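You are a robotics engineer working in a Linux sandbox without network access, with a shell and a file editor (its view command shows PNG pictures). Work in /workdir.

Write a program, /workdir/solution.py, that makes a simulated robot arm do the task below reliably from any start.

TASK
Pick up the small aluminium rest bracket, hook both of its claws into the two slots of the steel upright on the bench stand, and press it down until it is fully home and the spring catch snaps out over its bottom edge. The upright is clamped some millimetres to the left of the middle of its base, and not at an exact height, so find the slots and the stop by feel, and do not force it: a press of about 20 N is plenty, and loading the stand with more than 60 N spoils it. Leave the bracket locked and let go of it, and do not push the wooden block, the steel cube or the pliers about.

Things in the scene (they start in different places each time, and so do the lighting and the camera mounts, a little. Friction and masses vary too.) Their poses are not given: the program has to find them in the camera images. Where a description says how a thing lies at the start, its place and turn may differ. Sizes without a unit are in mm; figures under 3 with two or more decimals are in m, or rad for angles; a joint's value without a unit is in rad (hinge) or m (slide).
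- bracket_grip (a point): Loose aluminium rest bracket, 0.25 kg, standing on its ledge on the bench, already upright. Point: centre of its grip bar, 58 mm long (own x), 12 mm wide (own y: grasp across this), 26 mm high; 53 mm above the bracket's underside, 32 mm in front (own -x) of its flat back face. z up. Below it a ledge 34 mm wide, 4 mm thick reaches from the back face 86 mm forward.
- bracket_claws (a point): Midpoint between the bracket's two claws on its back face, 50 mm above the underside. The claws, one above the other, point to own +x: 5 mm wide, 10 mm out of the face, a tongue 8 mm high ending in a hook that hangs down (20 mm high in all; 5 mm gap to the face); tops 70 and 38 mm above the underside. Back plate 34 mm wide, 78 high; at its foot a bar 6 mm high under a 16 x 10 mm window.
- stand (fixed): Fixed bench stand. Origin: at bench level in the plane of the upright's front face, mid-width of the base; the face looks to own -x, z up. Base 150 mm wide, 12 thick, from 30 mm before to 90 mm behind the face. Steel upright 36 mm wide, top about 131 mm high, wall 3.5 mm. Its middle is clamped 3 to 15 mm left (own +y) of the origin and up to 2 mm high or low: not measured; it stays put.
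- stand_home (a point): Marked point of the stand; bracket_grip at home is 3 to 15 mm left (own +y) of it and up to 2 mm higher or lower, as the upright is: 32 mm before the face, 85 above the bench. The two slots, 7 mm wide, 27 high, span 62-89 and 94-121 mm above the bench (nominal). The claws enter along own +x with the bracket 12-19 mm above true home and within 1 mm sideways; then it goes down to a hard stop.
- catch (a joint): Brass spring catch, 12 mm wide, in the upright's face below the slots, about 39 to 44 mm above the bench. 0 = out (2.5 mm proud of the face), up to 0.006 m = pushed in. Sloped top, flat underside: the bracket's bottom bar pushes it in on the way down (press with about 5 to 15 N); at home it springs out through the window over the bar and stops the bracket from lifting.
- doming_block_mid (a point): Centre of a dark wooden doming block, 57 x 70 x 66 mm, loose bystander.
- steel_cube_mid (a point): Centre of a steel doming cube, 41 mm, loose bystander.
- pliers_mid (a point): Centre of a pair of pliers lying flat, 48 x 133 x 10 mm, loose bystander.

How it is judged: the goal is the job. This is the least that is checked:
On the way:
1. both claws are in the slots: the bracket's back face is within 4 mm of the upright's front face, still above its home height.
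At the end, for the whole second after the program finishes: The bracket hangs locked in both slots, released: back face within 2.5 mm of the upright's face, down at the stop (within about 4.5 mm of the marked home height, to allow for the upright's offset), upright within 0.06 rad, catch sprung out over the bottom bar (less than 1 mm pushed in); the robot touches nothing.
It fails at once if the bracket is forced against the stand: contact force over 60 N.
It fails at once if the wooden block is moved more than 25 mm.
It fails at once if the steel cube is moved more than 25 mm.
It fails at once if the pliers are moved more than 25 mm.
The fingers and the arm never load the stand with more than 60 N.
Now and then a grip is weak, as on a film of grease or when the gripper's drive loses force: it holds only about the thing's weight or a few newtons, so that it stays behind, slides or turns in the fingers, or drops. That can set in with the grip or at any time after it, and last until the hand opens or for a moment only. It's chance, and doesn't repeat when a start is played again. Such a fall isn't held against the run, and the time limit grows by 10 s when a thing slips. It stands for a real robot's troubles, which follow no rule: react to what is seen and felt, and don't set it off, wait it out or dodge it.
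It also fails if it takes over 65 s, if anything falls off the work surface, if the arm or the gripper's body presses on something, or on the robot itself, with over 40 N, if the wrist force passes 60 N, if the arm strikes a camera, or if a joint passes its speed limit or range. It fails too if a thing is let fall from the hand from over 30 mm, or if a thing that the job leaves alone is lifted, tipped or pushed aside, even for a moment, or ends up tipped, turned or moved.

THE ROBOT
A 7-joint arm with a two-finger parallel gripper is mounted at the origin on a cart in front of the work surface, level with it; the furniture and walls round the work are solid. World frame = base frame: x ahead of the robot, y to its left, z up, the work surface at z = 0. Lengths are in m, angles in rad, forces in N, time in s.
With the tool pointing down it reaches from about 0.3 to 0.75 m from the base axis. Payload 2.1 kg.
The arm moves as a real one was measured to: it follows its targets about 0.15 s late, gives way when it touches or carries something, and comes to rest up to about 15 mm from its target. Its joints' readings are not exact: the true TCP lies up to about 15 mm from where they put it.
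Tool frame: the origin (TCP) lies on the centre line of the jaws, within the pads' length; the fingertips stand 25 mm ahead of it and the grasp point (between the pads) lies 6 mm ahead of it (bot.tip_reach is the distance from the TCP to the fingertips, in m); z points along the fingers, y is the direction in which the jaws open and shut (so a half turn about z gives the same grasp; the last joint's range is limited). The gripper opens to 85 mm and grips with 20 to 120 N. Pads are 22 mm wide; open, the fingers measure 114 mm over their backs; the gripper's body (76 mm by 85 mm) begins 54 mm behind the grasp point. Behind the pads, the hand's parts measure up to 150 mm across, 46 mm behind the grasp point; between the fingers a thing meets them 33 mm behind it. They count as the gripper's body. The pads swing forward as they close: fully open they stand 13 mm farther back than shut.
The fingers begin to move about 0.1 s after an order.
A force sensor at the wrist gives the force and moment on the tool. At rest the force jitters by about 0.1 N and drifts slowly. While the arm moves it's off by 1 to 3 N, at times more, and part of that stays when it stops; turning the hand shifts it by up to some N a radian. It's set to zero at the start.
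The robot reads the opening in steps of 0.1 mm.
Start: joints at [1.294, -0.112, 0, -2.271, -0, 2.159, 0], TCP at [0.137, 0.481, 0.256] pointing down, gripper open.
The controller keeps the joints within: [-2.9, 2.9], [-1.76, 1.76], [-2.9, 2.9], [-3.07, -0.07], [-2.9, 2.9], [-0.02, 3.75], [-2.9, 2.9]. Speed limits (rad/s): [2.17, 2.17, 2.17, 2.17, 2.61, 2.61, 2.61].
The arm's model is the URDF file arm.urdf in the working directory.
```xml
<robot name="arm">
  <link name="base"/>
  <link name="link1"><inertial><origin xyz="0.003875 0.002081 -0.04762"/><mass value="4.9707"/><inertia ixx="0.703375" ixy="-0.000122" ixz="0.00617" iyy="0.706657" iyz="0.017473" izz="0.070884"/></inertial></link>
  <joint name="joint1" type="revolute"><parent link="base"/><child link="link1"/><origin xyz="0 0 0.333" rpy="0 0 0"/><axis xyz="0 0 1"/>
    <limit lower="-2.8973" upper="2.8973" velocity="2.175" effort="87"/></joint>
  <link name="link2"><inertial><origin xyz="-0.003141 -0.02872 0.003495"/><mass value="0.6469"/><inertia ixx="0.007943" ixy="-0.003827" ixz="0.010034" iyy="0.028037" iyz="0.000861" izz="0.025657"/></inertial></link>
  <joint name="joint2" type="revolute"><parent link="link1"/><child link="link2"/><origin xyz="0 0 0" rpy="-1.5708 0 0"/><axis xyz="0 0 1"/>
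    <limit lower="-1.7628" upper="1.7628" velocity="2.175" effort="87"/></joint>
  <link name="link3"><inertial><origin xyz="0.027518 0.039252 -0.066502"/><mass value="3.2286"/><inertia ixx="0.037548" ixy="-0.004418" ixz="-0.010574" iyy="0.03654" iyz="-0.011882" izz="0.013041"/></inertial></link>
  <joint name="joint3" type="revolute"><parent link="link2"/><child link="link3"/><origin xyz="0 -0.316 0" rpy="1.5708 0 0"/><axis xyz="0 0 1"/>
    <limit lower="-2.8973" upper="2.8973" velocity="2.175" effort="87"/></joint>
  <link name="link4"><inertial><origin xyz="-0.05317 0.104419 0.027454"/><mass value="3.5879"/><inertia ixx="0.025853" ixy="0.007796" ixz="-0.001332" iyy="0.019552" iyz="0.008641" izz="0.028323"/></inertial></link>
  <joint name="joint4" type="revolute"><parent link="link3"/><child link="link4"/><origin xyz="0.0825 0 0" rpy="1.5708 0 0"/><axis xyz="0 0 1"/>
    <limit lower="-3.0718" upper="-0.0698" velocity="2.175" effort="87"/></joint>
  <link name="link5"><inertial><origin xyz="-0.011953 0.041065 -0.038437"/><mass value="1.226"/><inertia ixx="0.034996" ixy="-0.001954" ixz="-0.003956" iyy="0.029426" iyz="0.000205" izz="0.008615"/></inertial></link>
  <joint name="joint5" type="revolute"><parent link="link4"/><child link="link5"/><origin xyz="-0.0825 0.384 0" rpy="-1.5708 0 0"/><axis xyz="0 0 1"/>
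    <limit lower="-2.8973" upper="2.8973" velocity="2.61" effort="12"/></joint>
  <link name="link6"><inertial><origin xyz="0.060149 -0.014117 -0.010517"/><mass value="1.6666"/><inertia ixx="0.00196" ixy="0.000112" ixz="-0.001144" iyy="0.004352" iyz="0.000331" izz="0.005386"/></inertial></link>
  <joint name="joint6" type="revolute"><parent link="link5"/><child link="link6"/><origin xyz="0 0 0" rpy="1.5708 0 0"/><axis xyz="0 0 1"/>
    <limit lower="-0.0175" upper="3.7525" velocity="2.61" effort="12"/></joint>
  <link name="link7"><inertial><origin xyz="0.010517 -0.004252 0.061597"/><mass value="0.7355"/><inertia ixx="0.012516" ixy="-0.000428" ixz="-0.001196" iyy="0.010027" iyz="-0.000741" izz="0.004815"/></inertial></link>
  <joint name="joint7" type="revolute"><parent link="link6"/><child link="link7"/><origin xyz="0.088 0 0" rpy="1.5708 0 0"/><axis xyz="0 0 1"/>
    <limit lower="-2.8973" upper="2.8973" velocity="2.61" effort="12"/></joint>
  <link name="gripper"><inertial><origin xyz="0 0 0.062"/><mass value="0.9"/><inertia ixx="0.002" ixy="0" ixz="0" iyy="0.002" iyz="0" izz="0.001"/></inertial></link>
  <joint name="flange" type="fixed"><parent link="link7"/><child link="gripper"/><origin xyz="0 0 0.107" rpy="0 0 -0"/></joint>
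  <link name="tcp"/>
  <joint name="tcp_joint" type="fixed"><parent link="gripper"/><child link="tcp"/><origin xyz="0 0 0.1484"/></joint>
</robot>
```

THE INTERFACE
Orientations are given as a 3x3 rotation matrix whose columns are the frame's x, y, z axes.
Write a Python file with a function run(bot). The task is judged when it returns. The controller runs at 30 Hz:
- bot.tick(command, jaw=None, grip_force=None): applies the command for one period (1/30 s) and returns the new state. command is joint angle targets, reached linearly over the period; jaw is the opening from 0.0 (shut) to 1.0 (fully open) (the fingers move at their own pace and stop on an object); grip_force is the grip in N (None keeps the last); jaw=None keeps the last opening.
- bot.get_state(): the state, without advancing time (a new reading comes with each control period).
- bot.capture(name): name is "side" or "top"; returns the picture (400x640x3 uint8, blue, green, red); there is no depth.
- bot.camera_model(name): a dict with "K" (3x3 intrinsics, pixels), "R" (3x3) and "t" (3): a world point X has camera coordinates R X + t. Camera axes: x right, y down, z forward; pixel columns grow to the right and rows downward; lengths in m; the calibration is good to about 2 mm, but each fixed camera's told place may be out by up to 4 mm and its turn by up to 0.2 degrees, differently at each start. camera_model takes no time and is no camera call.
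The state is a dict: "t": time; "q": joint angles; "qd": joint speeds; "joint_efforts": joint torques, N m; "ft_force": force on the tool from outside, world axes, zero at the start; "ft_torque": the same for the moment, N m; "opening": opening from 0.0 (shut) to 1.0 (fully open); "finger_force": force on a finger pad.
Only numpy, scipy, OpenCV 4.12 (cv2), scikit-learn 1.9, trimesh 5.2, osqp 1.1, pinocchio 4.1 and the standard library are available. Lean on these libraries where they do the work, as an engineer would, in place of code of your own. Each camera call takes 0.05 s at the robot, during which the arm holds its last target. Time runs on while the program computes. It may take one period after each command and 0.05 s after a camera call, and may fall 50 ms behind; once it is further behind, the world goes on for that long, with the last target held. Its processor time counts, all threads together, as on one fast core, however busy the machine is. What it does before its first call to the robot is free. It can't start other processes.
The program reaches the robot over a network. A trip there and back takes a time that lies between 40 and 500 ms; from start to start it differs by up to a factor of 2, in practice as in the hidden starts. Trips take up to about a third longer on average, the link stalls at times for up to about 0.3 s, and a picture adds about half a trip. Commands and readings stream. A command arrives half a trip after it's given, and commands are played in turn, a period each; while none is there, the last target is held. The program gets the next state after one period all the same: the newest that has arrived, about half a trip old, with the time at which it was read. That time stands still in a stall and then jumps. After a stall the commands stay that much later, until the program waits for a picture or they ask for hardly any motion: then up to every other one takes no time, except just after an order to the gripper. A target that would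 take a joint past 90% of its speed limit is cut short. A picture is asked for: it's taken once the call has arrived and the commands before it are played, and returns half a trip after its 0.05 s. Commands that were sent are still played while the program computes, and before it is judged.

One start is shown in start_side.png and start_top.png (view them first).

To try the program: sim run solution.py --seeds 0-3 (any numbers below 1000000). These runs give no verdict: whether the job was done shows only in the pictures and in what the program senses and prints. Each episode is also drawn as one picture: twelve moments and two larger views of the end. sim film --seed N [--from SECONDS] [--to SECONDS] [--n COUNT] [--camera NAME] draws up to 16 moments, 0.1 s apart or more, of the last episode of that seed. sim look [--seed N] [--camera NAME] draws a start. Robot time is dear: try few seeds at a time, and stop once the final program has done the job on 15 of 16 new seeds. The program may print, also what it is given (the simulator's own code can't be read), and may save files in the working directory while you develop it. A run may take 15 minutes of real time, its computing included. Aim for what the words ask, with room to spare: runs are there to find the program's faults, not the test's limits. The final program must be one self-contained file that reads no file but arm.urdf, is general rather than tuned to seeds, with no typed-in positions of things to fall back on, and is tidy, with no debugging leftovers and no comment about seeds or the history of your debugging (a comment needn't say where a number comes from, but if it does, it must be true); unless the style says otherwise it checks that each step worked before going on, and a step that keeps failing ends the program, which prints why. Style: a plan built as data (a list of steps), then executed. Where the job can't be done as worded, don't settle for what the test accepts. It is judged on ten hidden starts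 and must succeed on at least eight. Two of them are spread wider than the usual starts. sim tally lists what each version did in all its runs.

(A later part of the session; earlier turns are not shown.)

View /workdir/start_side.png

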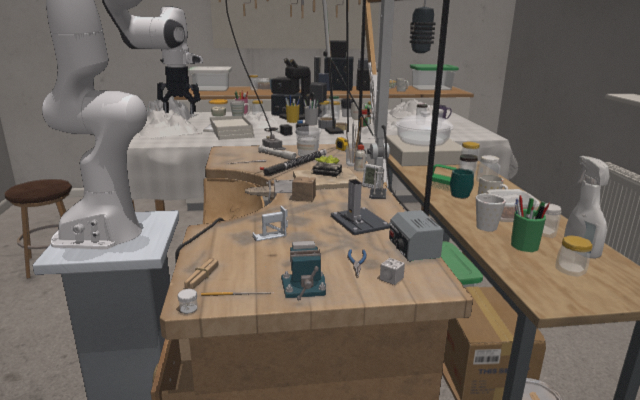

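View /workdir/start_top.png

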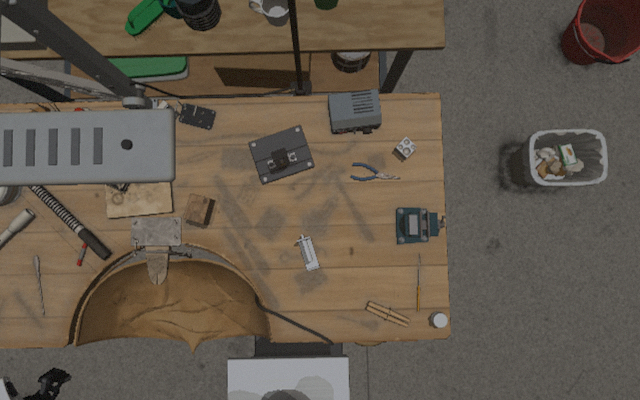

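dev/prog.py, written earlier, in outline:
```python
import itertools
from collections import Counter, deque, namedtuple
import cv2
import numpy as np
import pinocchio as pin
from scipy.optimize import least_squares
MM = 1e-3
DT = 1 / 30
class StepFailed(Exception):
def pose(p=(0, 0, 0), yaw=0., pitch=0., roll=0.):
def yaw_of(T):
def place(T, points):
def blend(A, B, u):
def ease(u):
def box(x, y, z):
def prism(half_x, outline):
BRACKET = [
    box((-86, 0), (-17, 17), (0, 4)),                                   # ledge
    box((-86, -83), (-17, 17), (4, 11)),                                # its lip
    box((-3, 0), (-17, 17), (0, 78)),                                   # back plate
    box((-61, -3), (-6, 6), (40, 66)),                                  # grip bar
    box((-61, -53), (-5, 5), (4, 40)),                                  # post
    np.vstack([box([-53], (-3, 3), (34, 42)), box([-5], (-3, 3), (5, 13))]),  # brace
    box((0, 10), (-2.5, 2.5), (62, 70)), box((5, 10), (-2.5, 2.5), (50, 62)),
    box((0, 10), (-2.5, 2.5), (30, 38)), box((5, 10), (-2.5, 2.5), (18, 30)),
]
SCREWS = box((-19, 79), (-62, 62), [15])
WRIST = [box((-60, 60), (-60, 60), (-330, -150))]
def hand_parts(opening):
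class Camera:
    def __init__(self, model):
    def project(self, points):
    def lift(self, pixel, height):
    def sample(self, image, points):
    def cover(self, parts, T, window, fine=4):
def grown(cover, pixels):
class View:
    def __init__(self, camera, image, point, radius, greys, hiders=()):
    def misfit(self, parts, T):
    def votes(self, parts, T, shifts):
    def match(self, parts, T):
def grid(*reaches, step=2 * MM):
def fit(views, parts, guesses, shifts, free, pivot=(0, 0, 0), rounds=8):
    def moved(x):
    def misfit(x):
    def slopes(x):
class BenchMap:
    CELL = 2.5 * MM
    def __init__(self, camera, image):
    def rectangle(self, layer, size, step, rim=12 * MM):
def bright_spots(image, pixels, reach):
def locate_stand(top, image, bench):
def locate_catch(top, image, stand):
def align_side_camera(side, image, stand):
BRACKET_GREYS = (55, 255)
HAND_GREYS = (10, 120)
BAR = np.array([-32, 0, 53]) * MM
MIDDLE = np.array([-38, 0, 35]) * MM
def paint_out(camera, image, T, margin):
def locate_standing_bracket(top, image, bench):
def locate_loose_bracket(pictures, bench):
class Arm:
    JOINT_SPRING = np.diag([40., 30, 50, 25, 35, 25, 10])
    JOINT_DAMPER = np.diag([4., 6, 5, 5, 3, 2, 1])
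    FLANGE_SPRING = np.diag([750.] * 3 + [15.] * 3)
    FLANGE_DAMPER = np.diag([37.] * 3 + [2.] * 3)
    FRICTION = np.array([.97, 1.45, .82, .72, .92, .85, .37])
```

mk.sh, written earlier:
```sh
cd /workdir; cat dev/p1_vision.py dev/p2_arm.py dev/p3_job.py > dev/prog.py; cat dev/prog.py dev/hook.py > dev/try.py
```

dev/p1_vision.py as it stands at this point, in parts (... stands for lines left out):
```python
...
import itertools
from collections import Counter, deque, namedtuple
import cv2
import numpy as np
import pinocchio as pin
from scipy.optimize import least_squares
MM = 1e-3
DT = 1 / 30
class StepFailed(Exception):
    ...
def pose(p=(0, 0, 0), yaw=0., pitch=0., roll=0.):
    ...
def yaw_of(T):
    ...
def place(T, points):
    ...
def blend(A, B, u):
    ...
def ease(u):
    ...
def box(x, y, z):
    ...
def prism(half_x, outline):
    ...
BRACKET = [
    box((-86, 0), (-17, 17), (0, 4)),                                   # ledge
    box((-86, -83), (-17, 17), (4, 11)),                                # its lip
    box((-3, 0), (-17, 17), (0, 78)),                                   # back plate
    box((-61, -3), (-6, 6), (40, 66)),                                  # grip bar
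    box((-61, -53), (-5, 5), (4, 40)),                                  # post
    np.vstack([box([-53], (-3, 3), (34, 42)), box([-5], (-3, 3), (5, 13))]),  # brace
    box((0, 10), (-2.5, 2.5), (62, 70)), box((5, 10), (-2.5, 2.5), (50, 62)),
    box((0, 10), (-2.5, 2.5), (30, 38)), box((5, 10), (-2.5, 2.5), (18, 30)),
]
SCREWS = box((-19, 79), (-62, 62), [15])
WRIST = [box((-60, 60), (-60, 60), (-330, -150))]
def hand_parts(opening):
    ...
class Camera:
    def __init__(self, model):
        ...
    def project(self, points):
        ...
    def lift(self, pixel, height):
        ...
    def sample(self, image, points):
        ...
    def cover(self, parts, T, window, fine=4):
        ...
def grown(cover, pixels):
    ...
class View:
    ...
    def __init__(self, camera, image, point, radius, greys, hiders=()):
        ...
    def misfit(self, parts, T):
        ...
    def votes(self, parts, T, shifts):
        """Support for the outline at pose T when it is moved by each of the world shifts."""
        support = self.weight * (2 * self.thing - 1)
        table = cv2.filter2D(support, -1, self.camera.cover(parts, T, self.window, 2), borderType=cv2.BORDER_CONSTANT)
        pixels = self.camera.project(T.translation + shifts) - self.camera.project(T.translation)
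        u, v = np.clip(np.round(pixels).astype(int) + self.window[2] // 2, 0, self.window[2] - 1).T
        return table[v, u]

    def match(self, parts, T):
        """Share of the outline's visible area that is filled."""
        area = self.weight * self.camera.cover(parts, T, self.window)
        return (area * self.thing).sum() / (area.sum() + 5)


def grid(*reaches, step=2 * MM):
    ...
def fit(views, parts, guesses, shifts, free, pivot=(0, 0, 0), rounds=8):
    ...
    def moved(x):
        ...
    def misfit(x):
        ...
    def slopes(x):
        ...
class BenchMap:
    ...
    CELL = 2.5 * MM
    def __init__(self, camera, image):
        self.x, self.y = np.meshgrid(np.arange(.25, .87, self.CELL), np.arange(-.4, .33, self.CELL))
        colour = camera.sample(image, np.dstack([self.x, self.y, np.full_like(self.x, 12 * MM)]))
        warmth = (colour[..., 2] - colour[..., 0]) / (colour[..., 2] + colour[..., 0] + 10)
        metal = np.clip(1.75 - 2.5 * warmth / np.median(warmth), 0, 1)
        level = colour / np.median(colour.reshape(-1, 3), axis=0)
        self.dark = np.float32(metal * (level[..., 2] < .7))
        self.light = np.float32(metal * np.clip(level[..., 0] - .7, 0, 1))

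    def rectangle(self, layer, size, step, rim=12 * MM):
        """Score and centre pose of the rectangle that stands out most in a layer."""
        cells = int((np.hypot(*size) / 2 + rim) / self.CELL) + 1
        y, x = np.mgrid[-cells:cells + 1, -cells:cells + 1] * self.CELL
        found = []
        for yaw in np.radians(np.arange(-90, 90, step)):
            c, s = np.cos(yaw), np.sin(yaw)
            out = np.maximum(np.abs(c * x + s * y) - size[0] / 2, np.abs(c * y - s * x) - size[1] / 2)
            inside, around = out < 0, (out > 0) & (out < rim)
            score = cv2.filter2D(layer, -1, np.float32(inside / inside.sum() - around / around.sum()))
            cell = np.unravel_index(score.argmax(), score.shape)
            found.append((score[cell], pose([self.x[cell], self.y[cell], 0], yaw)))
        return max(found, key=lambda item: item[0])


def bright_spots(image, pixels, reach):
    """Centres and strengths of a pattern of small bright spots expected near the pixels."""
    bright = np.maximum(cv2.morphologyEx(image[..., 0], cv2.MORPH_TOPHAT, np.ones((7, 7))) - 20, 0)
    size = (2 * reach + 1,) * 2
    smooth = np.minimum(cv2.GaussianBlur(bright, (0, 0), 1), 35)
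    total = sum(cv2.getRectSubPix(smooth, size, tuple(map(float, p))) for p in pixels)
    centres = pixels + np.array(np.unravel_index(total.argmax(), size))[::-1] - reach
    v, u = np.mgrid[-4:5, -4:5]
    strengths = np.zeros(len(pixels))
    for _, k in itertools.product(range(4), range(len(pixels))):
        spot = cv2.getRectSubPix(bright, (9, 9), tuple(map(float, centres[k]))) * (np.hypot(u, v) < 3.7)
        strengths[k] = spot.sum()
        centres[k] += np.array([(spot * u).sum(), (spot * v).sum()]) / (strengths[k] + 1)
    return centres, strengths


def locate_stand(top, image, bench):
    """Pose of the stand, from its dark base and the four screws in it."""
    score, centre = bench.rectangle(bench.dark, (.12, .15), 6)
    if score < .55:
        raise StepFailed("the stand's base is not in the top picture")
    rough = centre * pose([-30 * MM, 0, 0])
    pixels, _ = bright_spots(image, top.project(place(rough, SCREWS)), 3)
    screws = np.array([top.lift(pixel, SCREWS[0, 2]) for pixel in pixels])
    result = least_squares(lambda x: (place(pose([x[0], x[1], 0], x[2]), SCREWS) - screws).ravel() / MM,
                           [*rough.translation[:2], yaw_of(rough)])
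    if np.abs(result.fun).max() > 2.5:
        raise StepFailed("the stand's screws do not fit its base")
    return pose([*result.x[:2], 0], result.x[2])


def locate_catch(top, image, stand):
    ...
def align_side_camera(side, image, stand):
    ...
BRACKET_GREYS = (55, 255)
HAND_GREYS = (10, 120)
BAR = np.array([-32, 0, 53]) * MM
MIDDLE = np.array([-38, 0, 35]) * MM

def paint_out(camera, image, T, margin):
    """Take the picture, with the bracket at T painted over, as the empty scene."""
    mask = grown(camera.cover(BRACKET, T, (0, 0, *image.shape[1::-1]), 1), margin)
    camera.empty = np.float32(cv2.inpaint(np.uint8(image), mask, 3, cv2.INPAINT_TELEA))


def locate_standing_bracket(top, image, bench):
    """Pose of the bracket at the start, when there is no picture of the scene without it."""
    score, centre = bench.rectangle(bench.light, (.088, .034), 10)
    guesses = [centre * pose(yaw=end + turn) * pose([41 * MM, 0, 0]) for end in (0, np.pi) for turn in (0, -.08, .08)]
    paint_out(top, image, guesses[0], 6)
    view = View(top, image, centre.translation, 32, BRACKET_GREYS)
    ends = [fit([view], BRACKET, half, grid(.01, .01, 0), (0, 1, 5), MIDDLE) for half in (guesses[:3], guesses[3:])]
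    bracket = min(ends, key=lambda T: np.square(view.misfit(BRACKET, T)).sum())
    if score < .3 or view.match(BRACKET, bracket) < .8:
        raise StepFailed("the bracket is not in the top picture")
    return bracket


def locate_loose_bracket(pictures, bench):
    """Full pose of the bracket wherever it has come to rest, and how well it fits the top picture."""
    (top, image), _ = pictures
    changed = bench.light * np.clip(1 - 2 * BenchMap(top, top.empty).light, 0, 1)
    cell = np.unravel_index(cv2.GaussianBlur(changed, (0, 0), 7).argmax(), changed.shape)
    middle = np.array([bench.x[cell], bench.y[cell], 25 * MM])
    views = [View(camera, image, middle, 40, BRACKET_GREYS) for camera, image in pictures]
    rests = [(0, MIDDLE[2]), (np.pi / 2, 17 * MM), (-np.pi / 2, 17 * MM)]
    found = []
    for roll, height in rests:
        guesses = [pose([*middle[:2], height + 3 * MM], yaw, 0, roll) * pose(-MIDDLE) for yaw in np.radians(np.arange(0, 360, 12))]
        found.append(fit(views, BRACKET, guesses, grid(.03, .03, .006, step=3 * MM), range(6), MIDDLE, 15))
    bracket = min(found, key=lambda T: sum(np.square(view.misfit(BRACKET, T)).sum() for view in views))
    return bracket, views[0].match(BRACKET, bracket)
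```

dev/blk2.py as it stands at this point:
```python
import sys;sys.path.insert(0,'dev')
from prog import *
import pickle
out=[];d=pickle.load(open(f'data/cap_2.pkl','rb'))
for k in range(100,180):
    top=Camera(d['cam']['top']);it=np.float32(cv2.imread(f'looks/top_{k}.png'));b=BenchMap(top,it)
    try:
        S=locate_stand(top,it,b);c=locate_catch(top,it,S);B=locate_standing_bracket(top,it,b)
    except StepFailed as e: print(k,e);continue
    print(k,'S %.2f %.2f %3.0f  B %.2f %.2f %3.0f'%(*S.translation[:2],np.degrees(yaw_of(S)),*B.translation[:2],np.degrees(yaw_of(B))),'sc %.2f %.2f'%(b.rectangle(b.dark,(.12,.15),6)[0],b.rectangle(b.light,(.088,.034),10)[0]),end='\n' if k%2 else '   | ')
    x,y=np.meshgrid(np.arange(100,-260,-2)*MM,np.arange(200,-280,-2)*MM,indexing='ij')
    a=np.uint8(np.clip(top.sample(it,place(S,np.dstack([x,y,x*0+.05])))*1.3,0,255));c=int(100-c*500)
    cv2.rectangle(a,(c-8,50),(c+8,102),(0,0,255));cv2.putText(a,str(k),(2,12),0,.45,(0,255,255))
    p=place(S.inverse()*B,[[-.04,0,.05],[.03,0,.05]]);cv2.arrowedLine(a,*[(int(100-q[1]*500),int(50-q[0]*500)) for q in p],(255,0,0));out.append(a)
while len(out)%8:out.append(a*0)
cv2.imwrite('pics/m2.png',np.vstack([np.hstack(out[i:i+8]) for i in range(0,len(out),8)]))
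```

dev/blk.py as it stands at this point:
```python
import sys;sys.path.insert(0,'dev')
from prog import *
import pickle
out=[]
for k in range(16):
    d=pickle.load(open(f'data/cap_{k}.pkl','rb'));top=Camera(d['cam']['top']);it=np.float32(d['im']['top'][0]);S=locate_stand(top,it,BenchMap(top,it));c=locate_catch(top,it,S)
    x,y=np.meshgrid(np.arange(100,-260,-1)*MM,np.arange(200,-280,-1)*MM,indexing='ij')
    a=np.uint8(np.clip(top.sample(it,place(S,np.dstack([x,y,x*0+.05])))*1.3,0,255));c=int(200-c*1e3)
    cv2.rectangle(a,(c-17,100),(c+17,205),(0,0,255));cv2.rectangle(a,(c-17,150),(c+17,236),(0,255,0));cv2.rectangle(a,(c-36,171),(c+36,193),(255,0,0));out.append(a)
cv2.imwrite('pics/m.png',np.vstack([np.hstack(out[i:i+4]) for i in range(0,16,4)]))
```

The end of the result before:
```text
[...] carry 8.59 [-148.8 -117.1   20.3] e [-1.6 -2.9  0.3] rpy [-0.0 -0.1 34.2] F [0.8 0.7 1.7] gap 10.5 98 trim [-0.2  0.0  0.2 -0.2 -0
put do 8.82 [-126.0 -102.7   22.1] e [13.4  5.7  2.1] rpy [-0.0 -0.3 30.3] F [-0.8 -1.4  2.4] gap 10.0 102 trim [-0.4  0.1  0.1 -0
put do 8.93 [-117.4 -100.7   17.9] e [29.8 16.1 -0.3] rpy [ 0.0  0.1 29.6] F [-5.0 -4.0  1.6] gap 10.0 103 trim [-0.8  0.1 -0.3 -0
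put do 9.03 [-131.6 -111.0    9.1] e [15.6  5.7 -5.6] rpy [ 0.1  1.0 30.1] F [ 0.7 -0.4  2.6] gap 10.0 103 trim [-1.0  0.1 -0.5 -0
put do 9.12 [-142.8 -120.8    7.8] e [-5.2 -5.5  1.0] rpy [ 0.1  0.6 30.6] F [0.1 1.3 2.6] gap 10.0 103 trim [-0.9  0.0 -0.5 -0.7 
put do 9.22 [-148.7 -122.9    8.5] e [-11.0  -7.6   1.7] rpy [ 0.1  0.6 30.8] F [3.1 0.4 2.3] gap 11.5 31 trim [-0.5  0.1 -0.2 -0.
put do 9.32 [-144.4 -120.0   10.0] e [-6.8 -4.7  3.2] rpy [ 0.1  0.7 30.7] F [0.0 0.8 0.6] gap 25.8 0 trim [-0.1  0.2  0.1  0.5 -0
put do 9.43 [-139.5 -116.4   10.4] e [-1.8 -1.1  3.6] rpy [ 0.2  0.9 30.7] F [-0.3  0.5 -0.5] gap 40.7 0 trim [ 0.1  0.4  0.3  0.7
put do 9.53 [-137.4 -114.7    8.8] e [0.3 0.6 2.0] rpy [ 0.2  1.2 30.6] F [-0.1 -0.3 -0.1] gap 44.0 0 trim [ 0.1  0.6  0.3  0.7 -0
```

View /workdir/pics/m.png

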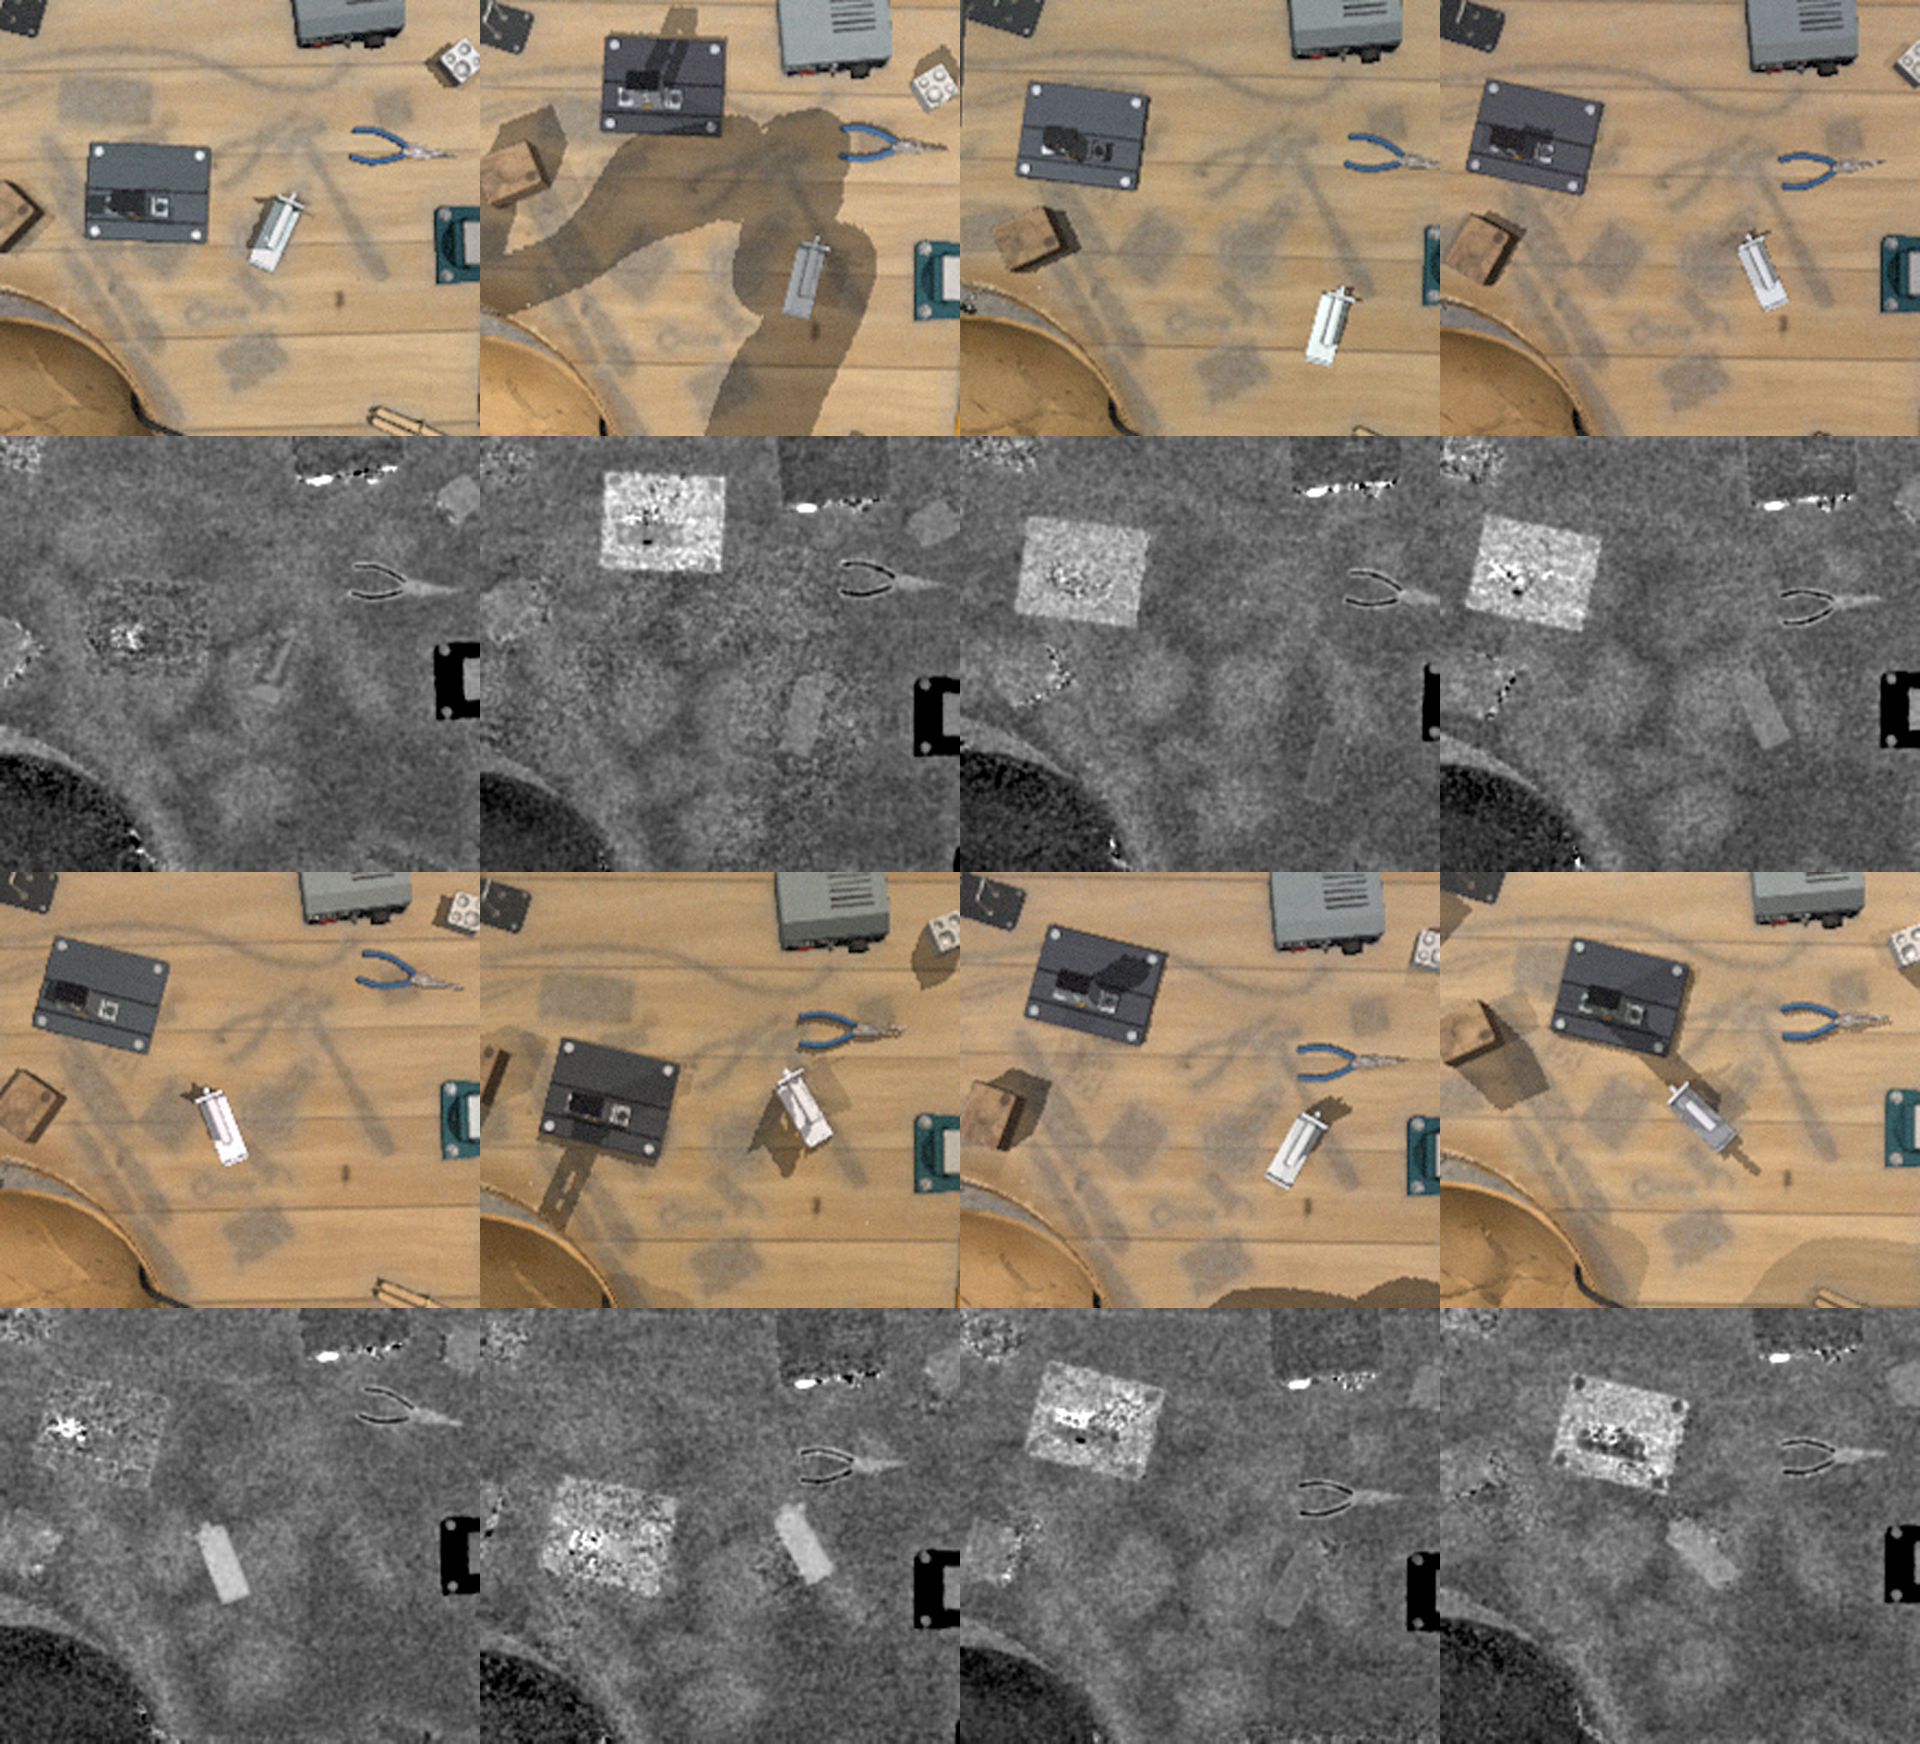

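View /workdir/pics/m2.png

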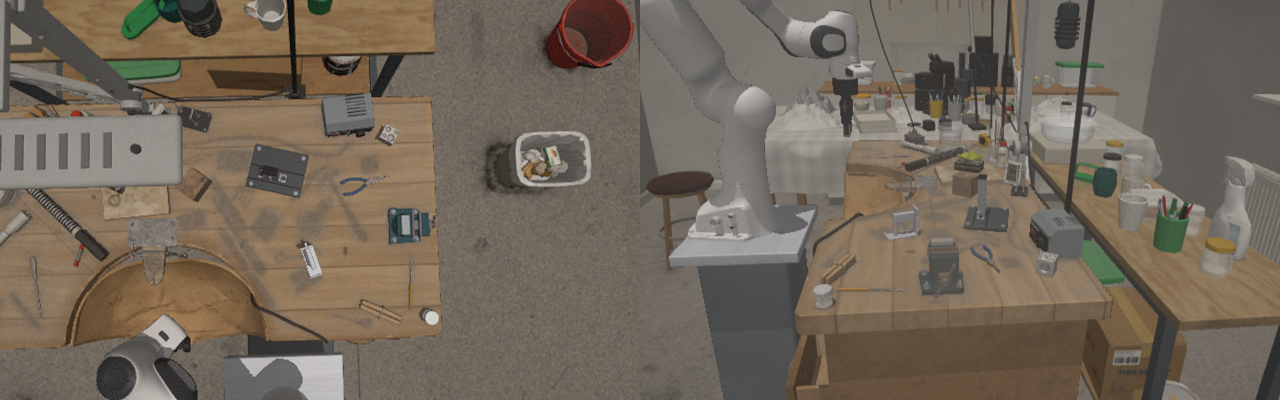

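```bash
cd /workdir; python3 - <<'E'
s=open('dev/p1_vision.py').read()
def sub(a,b,new):
    global s
    i=s.index(a);j=s.index(b,i) if b else len(s);s=s[:i]+new+s[j:]
sub("    def rectangle(","def bright_spots",'''    def rectangles(self, layer, size, step, rim=12 * MM):
        """Yields the score and centre pose of rectangles that stand out in a layer, best first."""
        cells = int((np.hypot(*size) / 2 + rim) / self.CELL) + 1
        y, x = np.mgrid[-cells:cells + 1, -cells:cells + 1] * self.CELL
        yaws, scores = np.radians(np.arange(-90, 90, step)), []
        for c, s in zip(np.cos(yaws), np.sin(yaws)):
            out = np.maximum(np.abs(c * x + s * y) - size[0] / 2, np.abs(c * y - s * x) - size[1] / 2)
            inside, around = out < 0, (out > 0) & (out < rim)
            scores.append(cv2.filter2D(layer, -1, np.float32(inside / inside.sum() - around / around.sum())))
        best, turn = np.max(scores, axis=0), np.argmax(scores, axis=0)
        while True:
            cell = np.unravel_index(best.argmax(), best.shape)
            yield best[cell], pose([self.x[cell], self.y[cell], 0], yaws[turn[cell]])
            best[np.hypot(self.x - self.x[cell], self.y - self.y[cell]) < .06] = 0


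''')
s=s.replace("score, centre = bench.rectangle(bench.dark, (.12, .15), 6)","score, centre = next(bench.rectangles(bench.dark, (.12, .15), 6))")
s=s.replace("self.light = np.float32(metal * np.clip(level[..., 0] - .7, 0, 1))","self.light = np.float32(metal * np.clip(2 * level[..., 0] - 1.4, 0, 1))")
sub("def locate_standing_bracket",None,'''def locate_standing_bracket(top, image, bench):
    """Pose of the bracket at the start, when there is no picture of the scene without it."""
    found = []
    for _, centre in itertools.islice(bench.rectangles(bench.light, (.088, .034), 10), 4):
        ends = [centre * pose(yaw=end) * pose([41 * MM, 0, 0]) for end in (0, np.pi)]
        paint_out(top, image, ends[0], 6)
        view = View(top, image, centre.translation, 32, BRACKET_GREYS)
        for end in ends:
            T = fit([view], BRACKET, [end], grid(.01, .01, 0), (0, 1, 5), MIDDLE)
            found.append((view.overlap(BRACKET, T), T))
    overlap, bracket = max(found, key=lambda item: item[0])
    print('   overlaps', np.array([f[0] for f in found]))  #D
    if overlap < .7:
        raise StepFailed("the bracket is not in the top picture")
    return bracket


def locate_loose_bracket(pictures, near):
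    """Full pose of the bracket where it has come to rest, not far from the point where it was last held."""
    (top, image), _ = pictures
    bench = BenchMap(top, image)
    changed = bench.light * (BenchMap(top, top.empty).light < .5) * (np.hypot(bench.x - near[0], bench.y - near[1]) < .15)
    cell = np.unravel_index(cv2.GaussianBlur(changed, (0, 0), 7).argmax(), changed.shape)
    x, y = bench.x[cell], bench.y[cell]
    views = [View(camera, image, [x, y, 25 * MM], 40, BRACKET_GREYS) for camera, image in pictures]
    found = []
    for roll, height in ((0, 38 * MM), (np.pi / 2, 20 * MM), (-np.pi / 2, 20 * MM)):     # standing, or on a side
        guesses = [pose([x, y, height], yaw, 0, roll) * pose(-MIDDLE) for yaw in np.radians(np.arange(0, 360, 12))]
        found.append(fit(views, BRACKET, guesses, grid(.03, .03, .006, step=3 * MM), range(6), MIDDLE, 15))
    bracket = min(found, key=lambda T: sum(np.square(view.misfit(BRACKET, T)).sum() for view in views))
    if views[0].match(BRACKET, bracket) < .7:
        raise StepFailed("the bracket is not to be seen")
    return bracket


def locate_block(top, image, stand):
    """Outline of the wooden block in the stand's frame, from the four edges of its top; empty if it is not near."""
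    cell, (a, b) = 1.5 * MM, (19, 23)         # half sides, in cells
    level = np.log(image[..., 2] + 10)
    plane = np.dstack([*np.mgrid[-105:106, -105:106] * cell, np.full((211, 211), 66 * MM)])
    found = []
    for yaw in np.radians(np.arange(0, 180, 4)):
        frame = pose([-.13, .05, 0], yaw)
        seen, points = top.sample(level, place(stand * frame, plane)), place(frame, plane)
        along_x = cv2.blur(np.minimum(np.abs(np.gradient(seen, axis=0)), .08), (2 * b - 5, 1))
        along_y = cv2.blur(np.minimum(np.abs(np.gradient(seen, axis=1)), .08), (1, 2 * a - 5))
        score = (np.roll(along_x, a, 0) * np.roll(along_x, -a, 0) * np.roll(along_y, b, 1) * np.roll(along_y, -b, 1)) ** .25
        score *= np.linalg.norm(plane[..., :2], axis=2) < .1
        best = np.unravel_index(score.argmax(), score.shape)
        found.append((score[best], pose(points[best], yaw)))
    score, T = max(found, key=lambda item: item[0])
    return score, place(T, box((-28.5, 28.5), (-35, 35), [0])[[0, 1, 3, 2]])[:, :2]
''')
s=s.replace('''    def match(self, parts, T):''','''    def overlap(self, parts, T):
        """Intersection over union of the outline and what shows in and around it."""
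        cover = self.camera.cover(parts, T, self.window)
        shown = np.clip(self.weight * (2 * self.thing - 1), 0, 1) * grown(cover, 5)
        return np.minimum(cover, shown).sum() / np.maximum(cover, shown).sum()

    def match(self, parts, T):''')
open('dev/p1_vision.py','w').write(s)
E
sh dev/mk.sh; cat > dev/blk2.py <<'E'
import sys;sys.path.insert(0,'dev')
from prog import *
import pickle,time
np.set_printoptions(precision=2,suppress=True,linewidth=200)
out=[];d=pickle.load(open(f'data/cap_2.pkl','rb'))
for k in list(range(16))+list(range(100,180)):
    if k<100: e=pickle.load(open(f'data/cap_{k}.pkl','rb'));top=Camera(e['cam']['top']);it=np.float32(e['im']['top'][0])
    else: top=Camera(d['cam']['top']);it=np.float32(cv2.imread(f'looks/top_{k}.png'))
    t0=time.process_time();b=BenchMap(top,it)
    try:
        S=locate_stand(top,it,b);c=locate_catch(top,it,S);sc,P=locate_block(top,it,S);print(k,'blk %.3f'%sc,end=' ');B=locate_standing_bracket(top,it,b)
    except StepFailed as e: print(k,e);continue
    if k==0:print(time.process_time()-t0)
    x,y=np.meshgrid(np.arange(100,-260,-2)*MM,np.arange(200,-280,-2)*MM,indexing='ij')
    a=np.uint8(np.clip(top.sample(it,place(S,np.dstack([x,y,x*0+.066])))*1.3,0,255));c=int(100-c*500)
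    cv2.rectangle(a,(c-8,50),(c+8,98),(0,0,255));cv2.putText(a,'%d %.0f'%(k,sc*1000),(2,12),0,.45,(0,255,255))
    cv2.polylines(a,[np.int32(np.round(np.c_[100-P[:,1]*500,50-P[:,0]*500]))],True,(0,255,0))
    p=place(S.inverse()*B,[[-.04,0,.05],[.03,0,.05]]);cv2.arrowedLine(a,*[(int(100-q[1]*500),int(50-q[0]*500)) for q in p],(255,0,0));out.append(a[:,:200])
while len(out)%10:out.append(out[0]*0)
cv2.imwrite('pics/m2.png',np.vstack([np.hstack(out[i:i+10]) for i in range(0,len(out),10)]))
E
python3 dev/blk2.py
```

View /workdir/pics/m2.png

```text
0 blk 0.062    overlaps [0.93 0.86 0.53 0.5  0.31 0.32 0.59 0.52]
0.54869294
1 blk 0.064    overlaps [0.89 0.83 0.51 0.53 0.14 0.11 0.56 0.54]
2 blk 0.033    overlaps [0.95 0.89 0.37 0.37 0.52 0.52 0.57 0.54]
3 blk 0.058    overlaps [0.95 0.88 0.33 0.34 0.53 0.53 0.58 0.55]
4 blk 0.032    overlaps [0.95 0.9  0.31 0.31 0.44 0.46 0.56 0.48]
5 blk 0.033    overlaps [0.95 0.88 0.2  0.21 0.59 0.54 0.5  0.5 ]
6 blk 0.030    overlaps [0.96 0.91 0.52 0.44 0.31 0.31 0.44 0.4 ]
7 blk 0.061    overlaps [0.95 0.88 0.32 0.32 0.54 0.53 0.5  0.43]
8 blk 0.030    overlaps [0.93 0.84 0.63 0.6  0.54 0.54 0.53 0.43]
9 blk 0.026    overlaps [0.95 0.88 0.54 0.55 0.17 0.18 0.61 0.54]
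10 blk 0.035    overlaps [0.92 0.83 0.52 0.53 0.57 0.54 0.28 0.28]
11 blk 0.041    overlaps [0.93 0.88 0.28 0.29 0.57 0.48 0.56 0.53]
12 blk 0.061    overlaps [0.95 0.86 0.33 0.34 0.53 0.54 0.58 0.55]
13 blk 0.038    overlaps [0.95 0.87 0.41 0.34 0.24 0.2  0.54 0.53]
14 blk 0.037    overlaps [0.94 0.9  0.47 0.4  0.32 0.32 0.52 0.52]
15 blk 0.029    overlaps [0.9  0.84 0.22 0.23 0.46 0.38 0.46 0.58]
100 blk 0.034    overlaps [0.91 0.84 0.56 0.51 0.48 0.4  0.24 0.25]
101 blk 0.070    overlaps [0.93 0.89 0.32 0.26 0.51 0.54 0.6  0.55]
102 blk 0.050    overlaps [0.94 0.89 0.35 0.35 0.52 0.53 0.52 0.54]
103 blk 0.034    overlaps [0.95 0.85 0.38 0.37 0.53 0.54 0.52 0.53]
104 blk 0.057    overlaps [0.92 0.91 0.5  0.43 0.59 0.55 0.62 0.58]
105 blk 0.036    overlaps [0.95 0.91 0.39 0.39 0.51 0.53 0.62 0.57]
106 blk 0.045    overlaps [0.92 0.88 0.41 0.42 0.36 0.37 0.54 0.52]
107 blk 0.037    overlaps [0.92 0.85 0.56 0.47 0.3  0.29 0.58 0.54]
108 blk 0.055    overlaps [0.94 0.87 0.54 0.53 0.35 0.35 0.53 0.51]
109 blk 0.031    overlaps [0.92 0.87 0.42 0.33 0.53 0.53 0.55 0.5 ]
110 blk 0.034    overlaps [0.92 0.9  0.53 0.52 0.44 0.37 0.52 0.49]
111 blk 0.037    overlaps [0.95 0.87 0.49 0.45 0.33 0.28 0.54 0.5 ]
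112 blk 0.030    overlaps [0.92 0.88 0.52 0.52 0.33 0.31 0.57 0.53]
113 blk 0.030    overlaps [0.94 0.85 0.39 0.32 0.37 0.43 0.52 0.53]
114 blk 0.036    overlaps [0.95 0.9  0.27 0.22 0.58 0.5  0.42 0.42]
115 blk 0.030    overlaps [0.94 0.87 0.31 0.32 0.56 0.46 0.53 0.53]
116 blk 0.033    overlaps [0.94 0.87 0.46 0.4  0.21 0.2  0.44 0.43]
117 blk 0.033    overlaps [0.94 0.89 0.56 0.52 0.27 0.28 0.54 0.56]
118 blk 0.061    overlaps [0.94 0.88 0.51 0.42 0.33 0.31 0.29 0.23]
119 blk 0.036    overlaps [0.94 0.83 0.55 0.54 0.61 0.57 0.46 0.45]
120 blk 0.035    overlaps [0.96 0.9  0.4  0.4  0.48 0.49 0.41 0.45]
121 blk 0.028    overlaps [0.93 0.91 0.51 0.51 0.3  0.29 0.61 0.57]
122 blk 0.044    overlaps [0.94 0.88 0.35 0.35 0.53 0.51 0.31 0.38]
123 blk 0.045    overlaps [0.95 0.9  0.25 0.2  0.54 0.5  0.51 0.52]
124 blk 0.033    overlaps [0.94 0.88 0.56 0.57 0.34 0.33 0.62 0.57]
125 blk 0.056    overlaps [0.87 0.81 0.53 0.54 0.57 0.56 0.43 0.35]
126 blk 0.036    overlaps [0.94 0.87 0.31 0.3  0.55 0.55 0.26 0.31]
127 blk 0.036    overlaps [0.96 0.89 0.28 0.28 0.51 0.51 0.5  0.41]
128 blk 0.033    overlaps [0.93 0.87 0.5  0.42 0.34 0.34 0.35 0.43]
129 blk 0.035    overlaps [0.9  0.83 0.54 0.53 0.56 0.5  0.35 0.32]
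130 blk 0.036    overlaps [0.93 0.89 0.33 0.39 0.52 0.44 0.38 0.39]
131 blk 0.041    overlaps [0.94 0.9  0.5  0.51 0.24 0.24 0.53 0.55]
132 blk 0.044    overlaps [0.95 0.87 0.51 0.51 0.5  0.41 0.54 0.49]
133 blk 0.029    overlaps [0.89 0.84 0.5  0.51 0.19 0.19 0.46 0.39]
134 blk 0.030    overlaps [0.82 0.74 0.46 0.38 0.27 0.33 0.53 0.51]
135 blk 0.046    overlaps [0.91 0.83 0.41 0.42 0.39 0.4  0.25 0.21]
136 blk 0.030    overlaps [0.92 0.84 0.34 0.27 0.32 0.32 0.47 0.39]
137 blk 0.031    overlaps [0.91 0.8  0.38 0.44 0.31 0.25 0.6  0.53]
138 blk 0.032    overlaps [0.94 0.89 0.25 0.2  0.53 0.53 0.55 0.51]
139 blk 0.047    overlaps [0.94 0.85 0.54 0.52 0.28 0.28 0.49 0.41]
140 blk 0.043    overlaps [0.95 0.87 0.48 0.48 0.42 0.47 0.52 0.52]
141 blk 0.048    overlaps [0.92 0.88 0.52 0.51 0.48 0.5  0.32 0.27]
142 blk 0.033    overlaps [0.91 0.87 0.45 0.4  0.21 0.2  0.36 0.36]
143 blk 0.028    overlaps [0.92 0.85 0.22 0.22 0.53 0.52 0.31 0.38]
144 blk 0.033    overlaps [0.94 0.89 0.53 0.44 0.37 0.33 0.28 0.29]
145 blk 0.036    overlaps [0.95 0.89 0.5  0.41 0.56 0.55 0.52 0.53]
146 blk 0.059    overlaps [0.91 0.83 0.21 0.23 0.51 0.53 0.46 0.5 ]
147 blk 0.035    overlaps [0.94 0.9  0.49 0.41 0.23 0.22 0.54 0.55]
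148 blk 0.036    overlaps [0.95 0.86 0.36 0.35 0.55 0.55 0.59 0.53]
149 blk 0.036    overlaps [0.94 0.88 0.34 0.28 0.55 0.54 0.32 0.31]
150 blk 0.054    overlaps [0.95 0.84 0.56 0.48 0.35 0.35 0.51 0.45]
151 blk 0.034    overlaps [0.94 0.9  0.53 0.52 0.27 0.27 0.49 0.41]
152 blk 0.029    overlaps [0.95 0.86 0.23 0.18 0.54 0.55 0.44 0.38]
153 blk 0.038    overlaps [0.92 0.9  0.54 0.53 0.51 0.48 0.22 0.22]
154 blk 0.035    overlaps [0.81 0.81 0.53 0.5  0.49 0.47 0.46 0.38]
155 blk 0.029    overlaps [0.95 0.89 0.49 0.51 0.47 0.52 0.29 0.3 ]
156 blk 0.031    overlaps [0.95 0.86 0.54 0.54 0.16 0.15 0.52 0.48]
157 blk 0.061    overlaps [0.91 0.83 0.57 0.49 0.52 0.51 0.43 0.42]
158 blk 0.027    overlaps [0.92 0.87 0.53 0.53 0.55 0.52 0.26 0.26]
159 blk 0.058    overlaps [0.92 0.84 0.55 0.54 0.59 0.53 0.5  0.42]
160 blk 0.033    overlaps [0.95 0.87 0.37 0.36 0.49 0.42 0.4  0.39]
161 blk 0.061    overlaps [0.93 0.9  0.44 0.49 0.56 0.56 0.36 0.36]
162 blk 0.045    overlaps [0.94 0.87 0.55 0.56 0.56 0.53 0.39 0.43]
163 blk 0.049    overlaps [0.93 0.9  0.55 0.47 0.52 0.5  0.53 0.51]
164 blk 0.051    overlaps [0.93 0.88 0.53 0.54 0.29 0.28 0.62 0.56]
165 blk 0.028    overlaps [0.95 0.9  0.27 0.22 0.51 0.51 0.52 0.43]
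166 blk 0.037    overlaps [0.94 0.88 0.54 0.46 0.25 0.23 0.3  0.3 ]
167 blk 0.058    overlaps [0.95 0.91 0.32 0.26 0.52 0.54 0.58 0.53]
168 blk 0.058    overlaps [0.9  0.83 0.53 0.52 0.57 0.52 0.33 0.27]
169 blk 0.026    overlaps [0.93 0.86 0.07 0.06 0.44 0.45 0.4  0.4 ]
170 blk 0.035    overlaps [0.92 0.83 0.54 0.53 0.42 0.35 0.37 0.37]
171 blk 0.041    overlaps [0.84 0.77 0.25 0.2  0.42 0.46 0.4  0.41]
172 blk 0.036    overlaps [0.93 0.85 0.29 0.29 0.55 0.46 0.53 0.54]
173 blk 0.031    overlaps [0.95 0.89 0.23 0.19 0.53 0.54 0.6  0.56]
174 blk 0.030    overlaps [0.9  0.84 0.31 0.26 0.5  0.5  0.56 0.56]
175 blk 0.038    overlaps [0.94 0.87 0.38 0.41 0.39 0.38 0.56 0.49]
176 blk 0.040    overlaps [0.94 0.88 0.27 0.27 0.55 0.54 0.59 0.58]
177 blk 0.031    overlaps [0.93 0.89 0.52 0.53 0.18 0.14 0.55 0.51]
178 blk 0.037    overlaps [0.86 0.83 0.55 0.53 0.57 0.55 0.34 0.35]
179 blk 0.073    overlaps [0.94 0.88 0.3  0.36 0.52 0.52 0.58 0.53]
```

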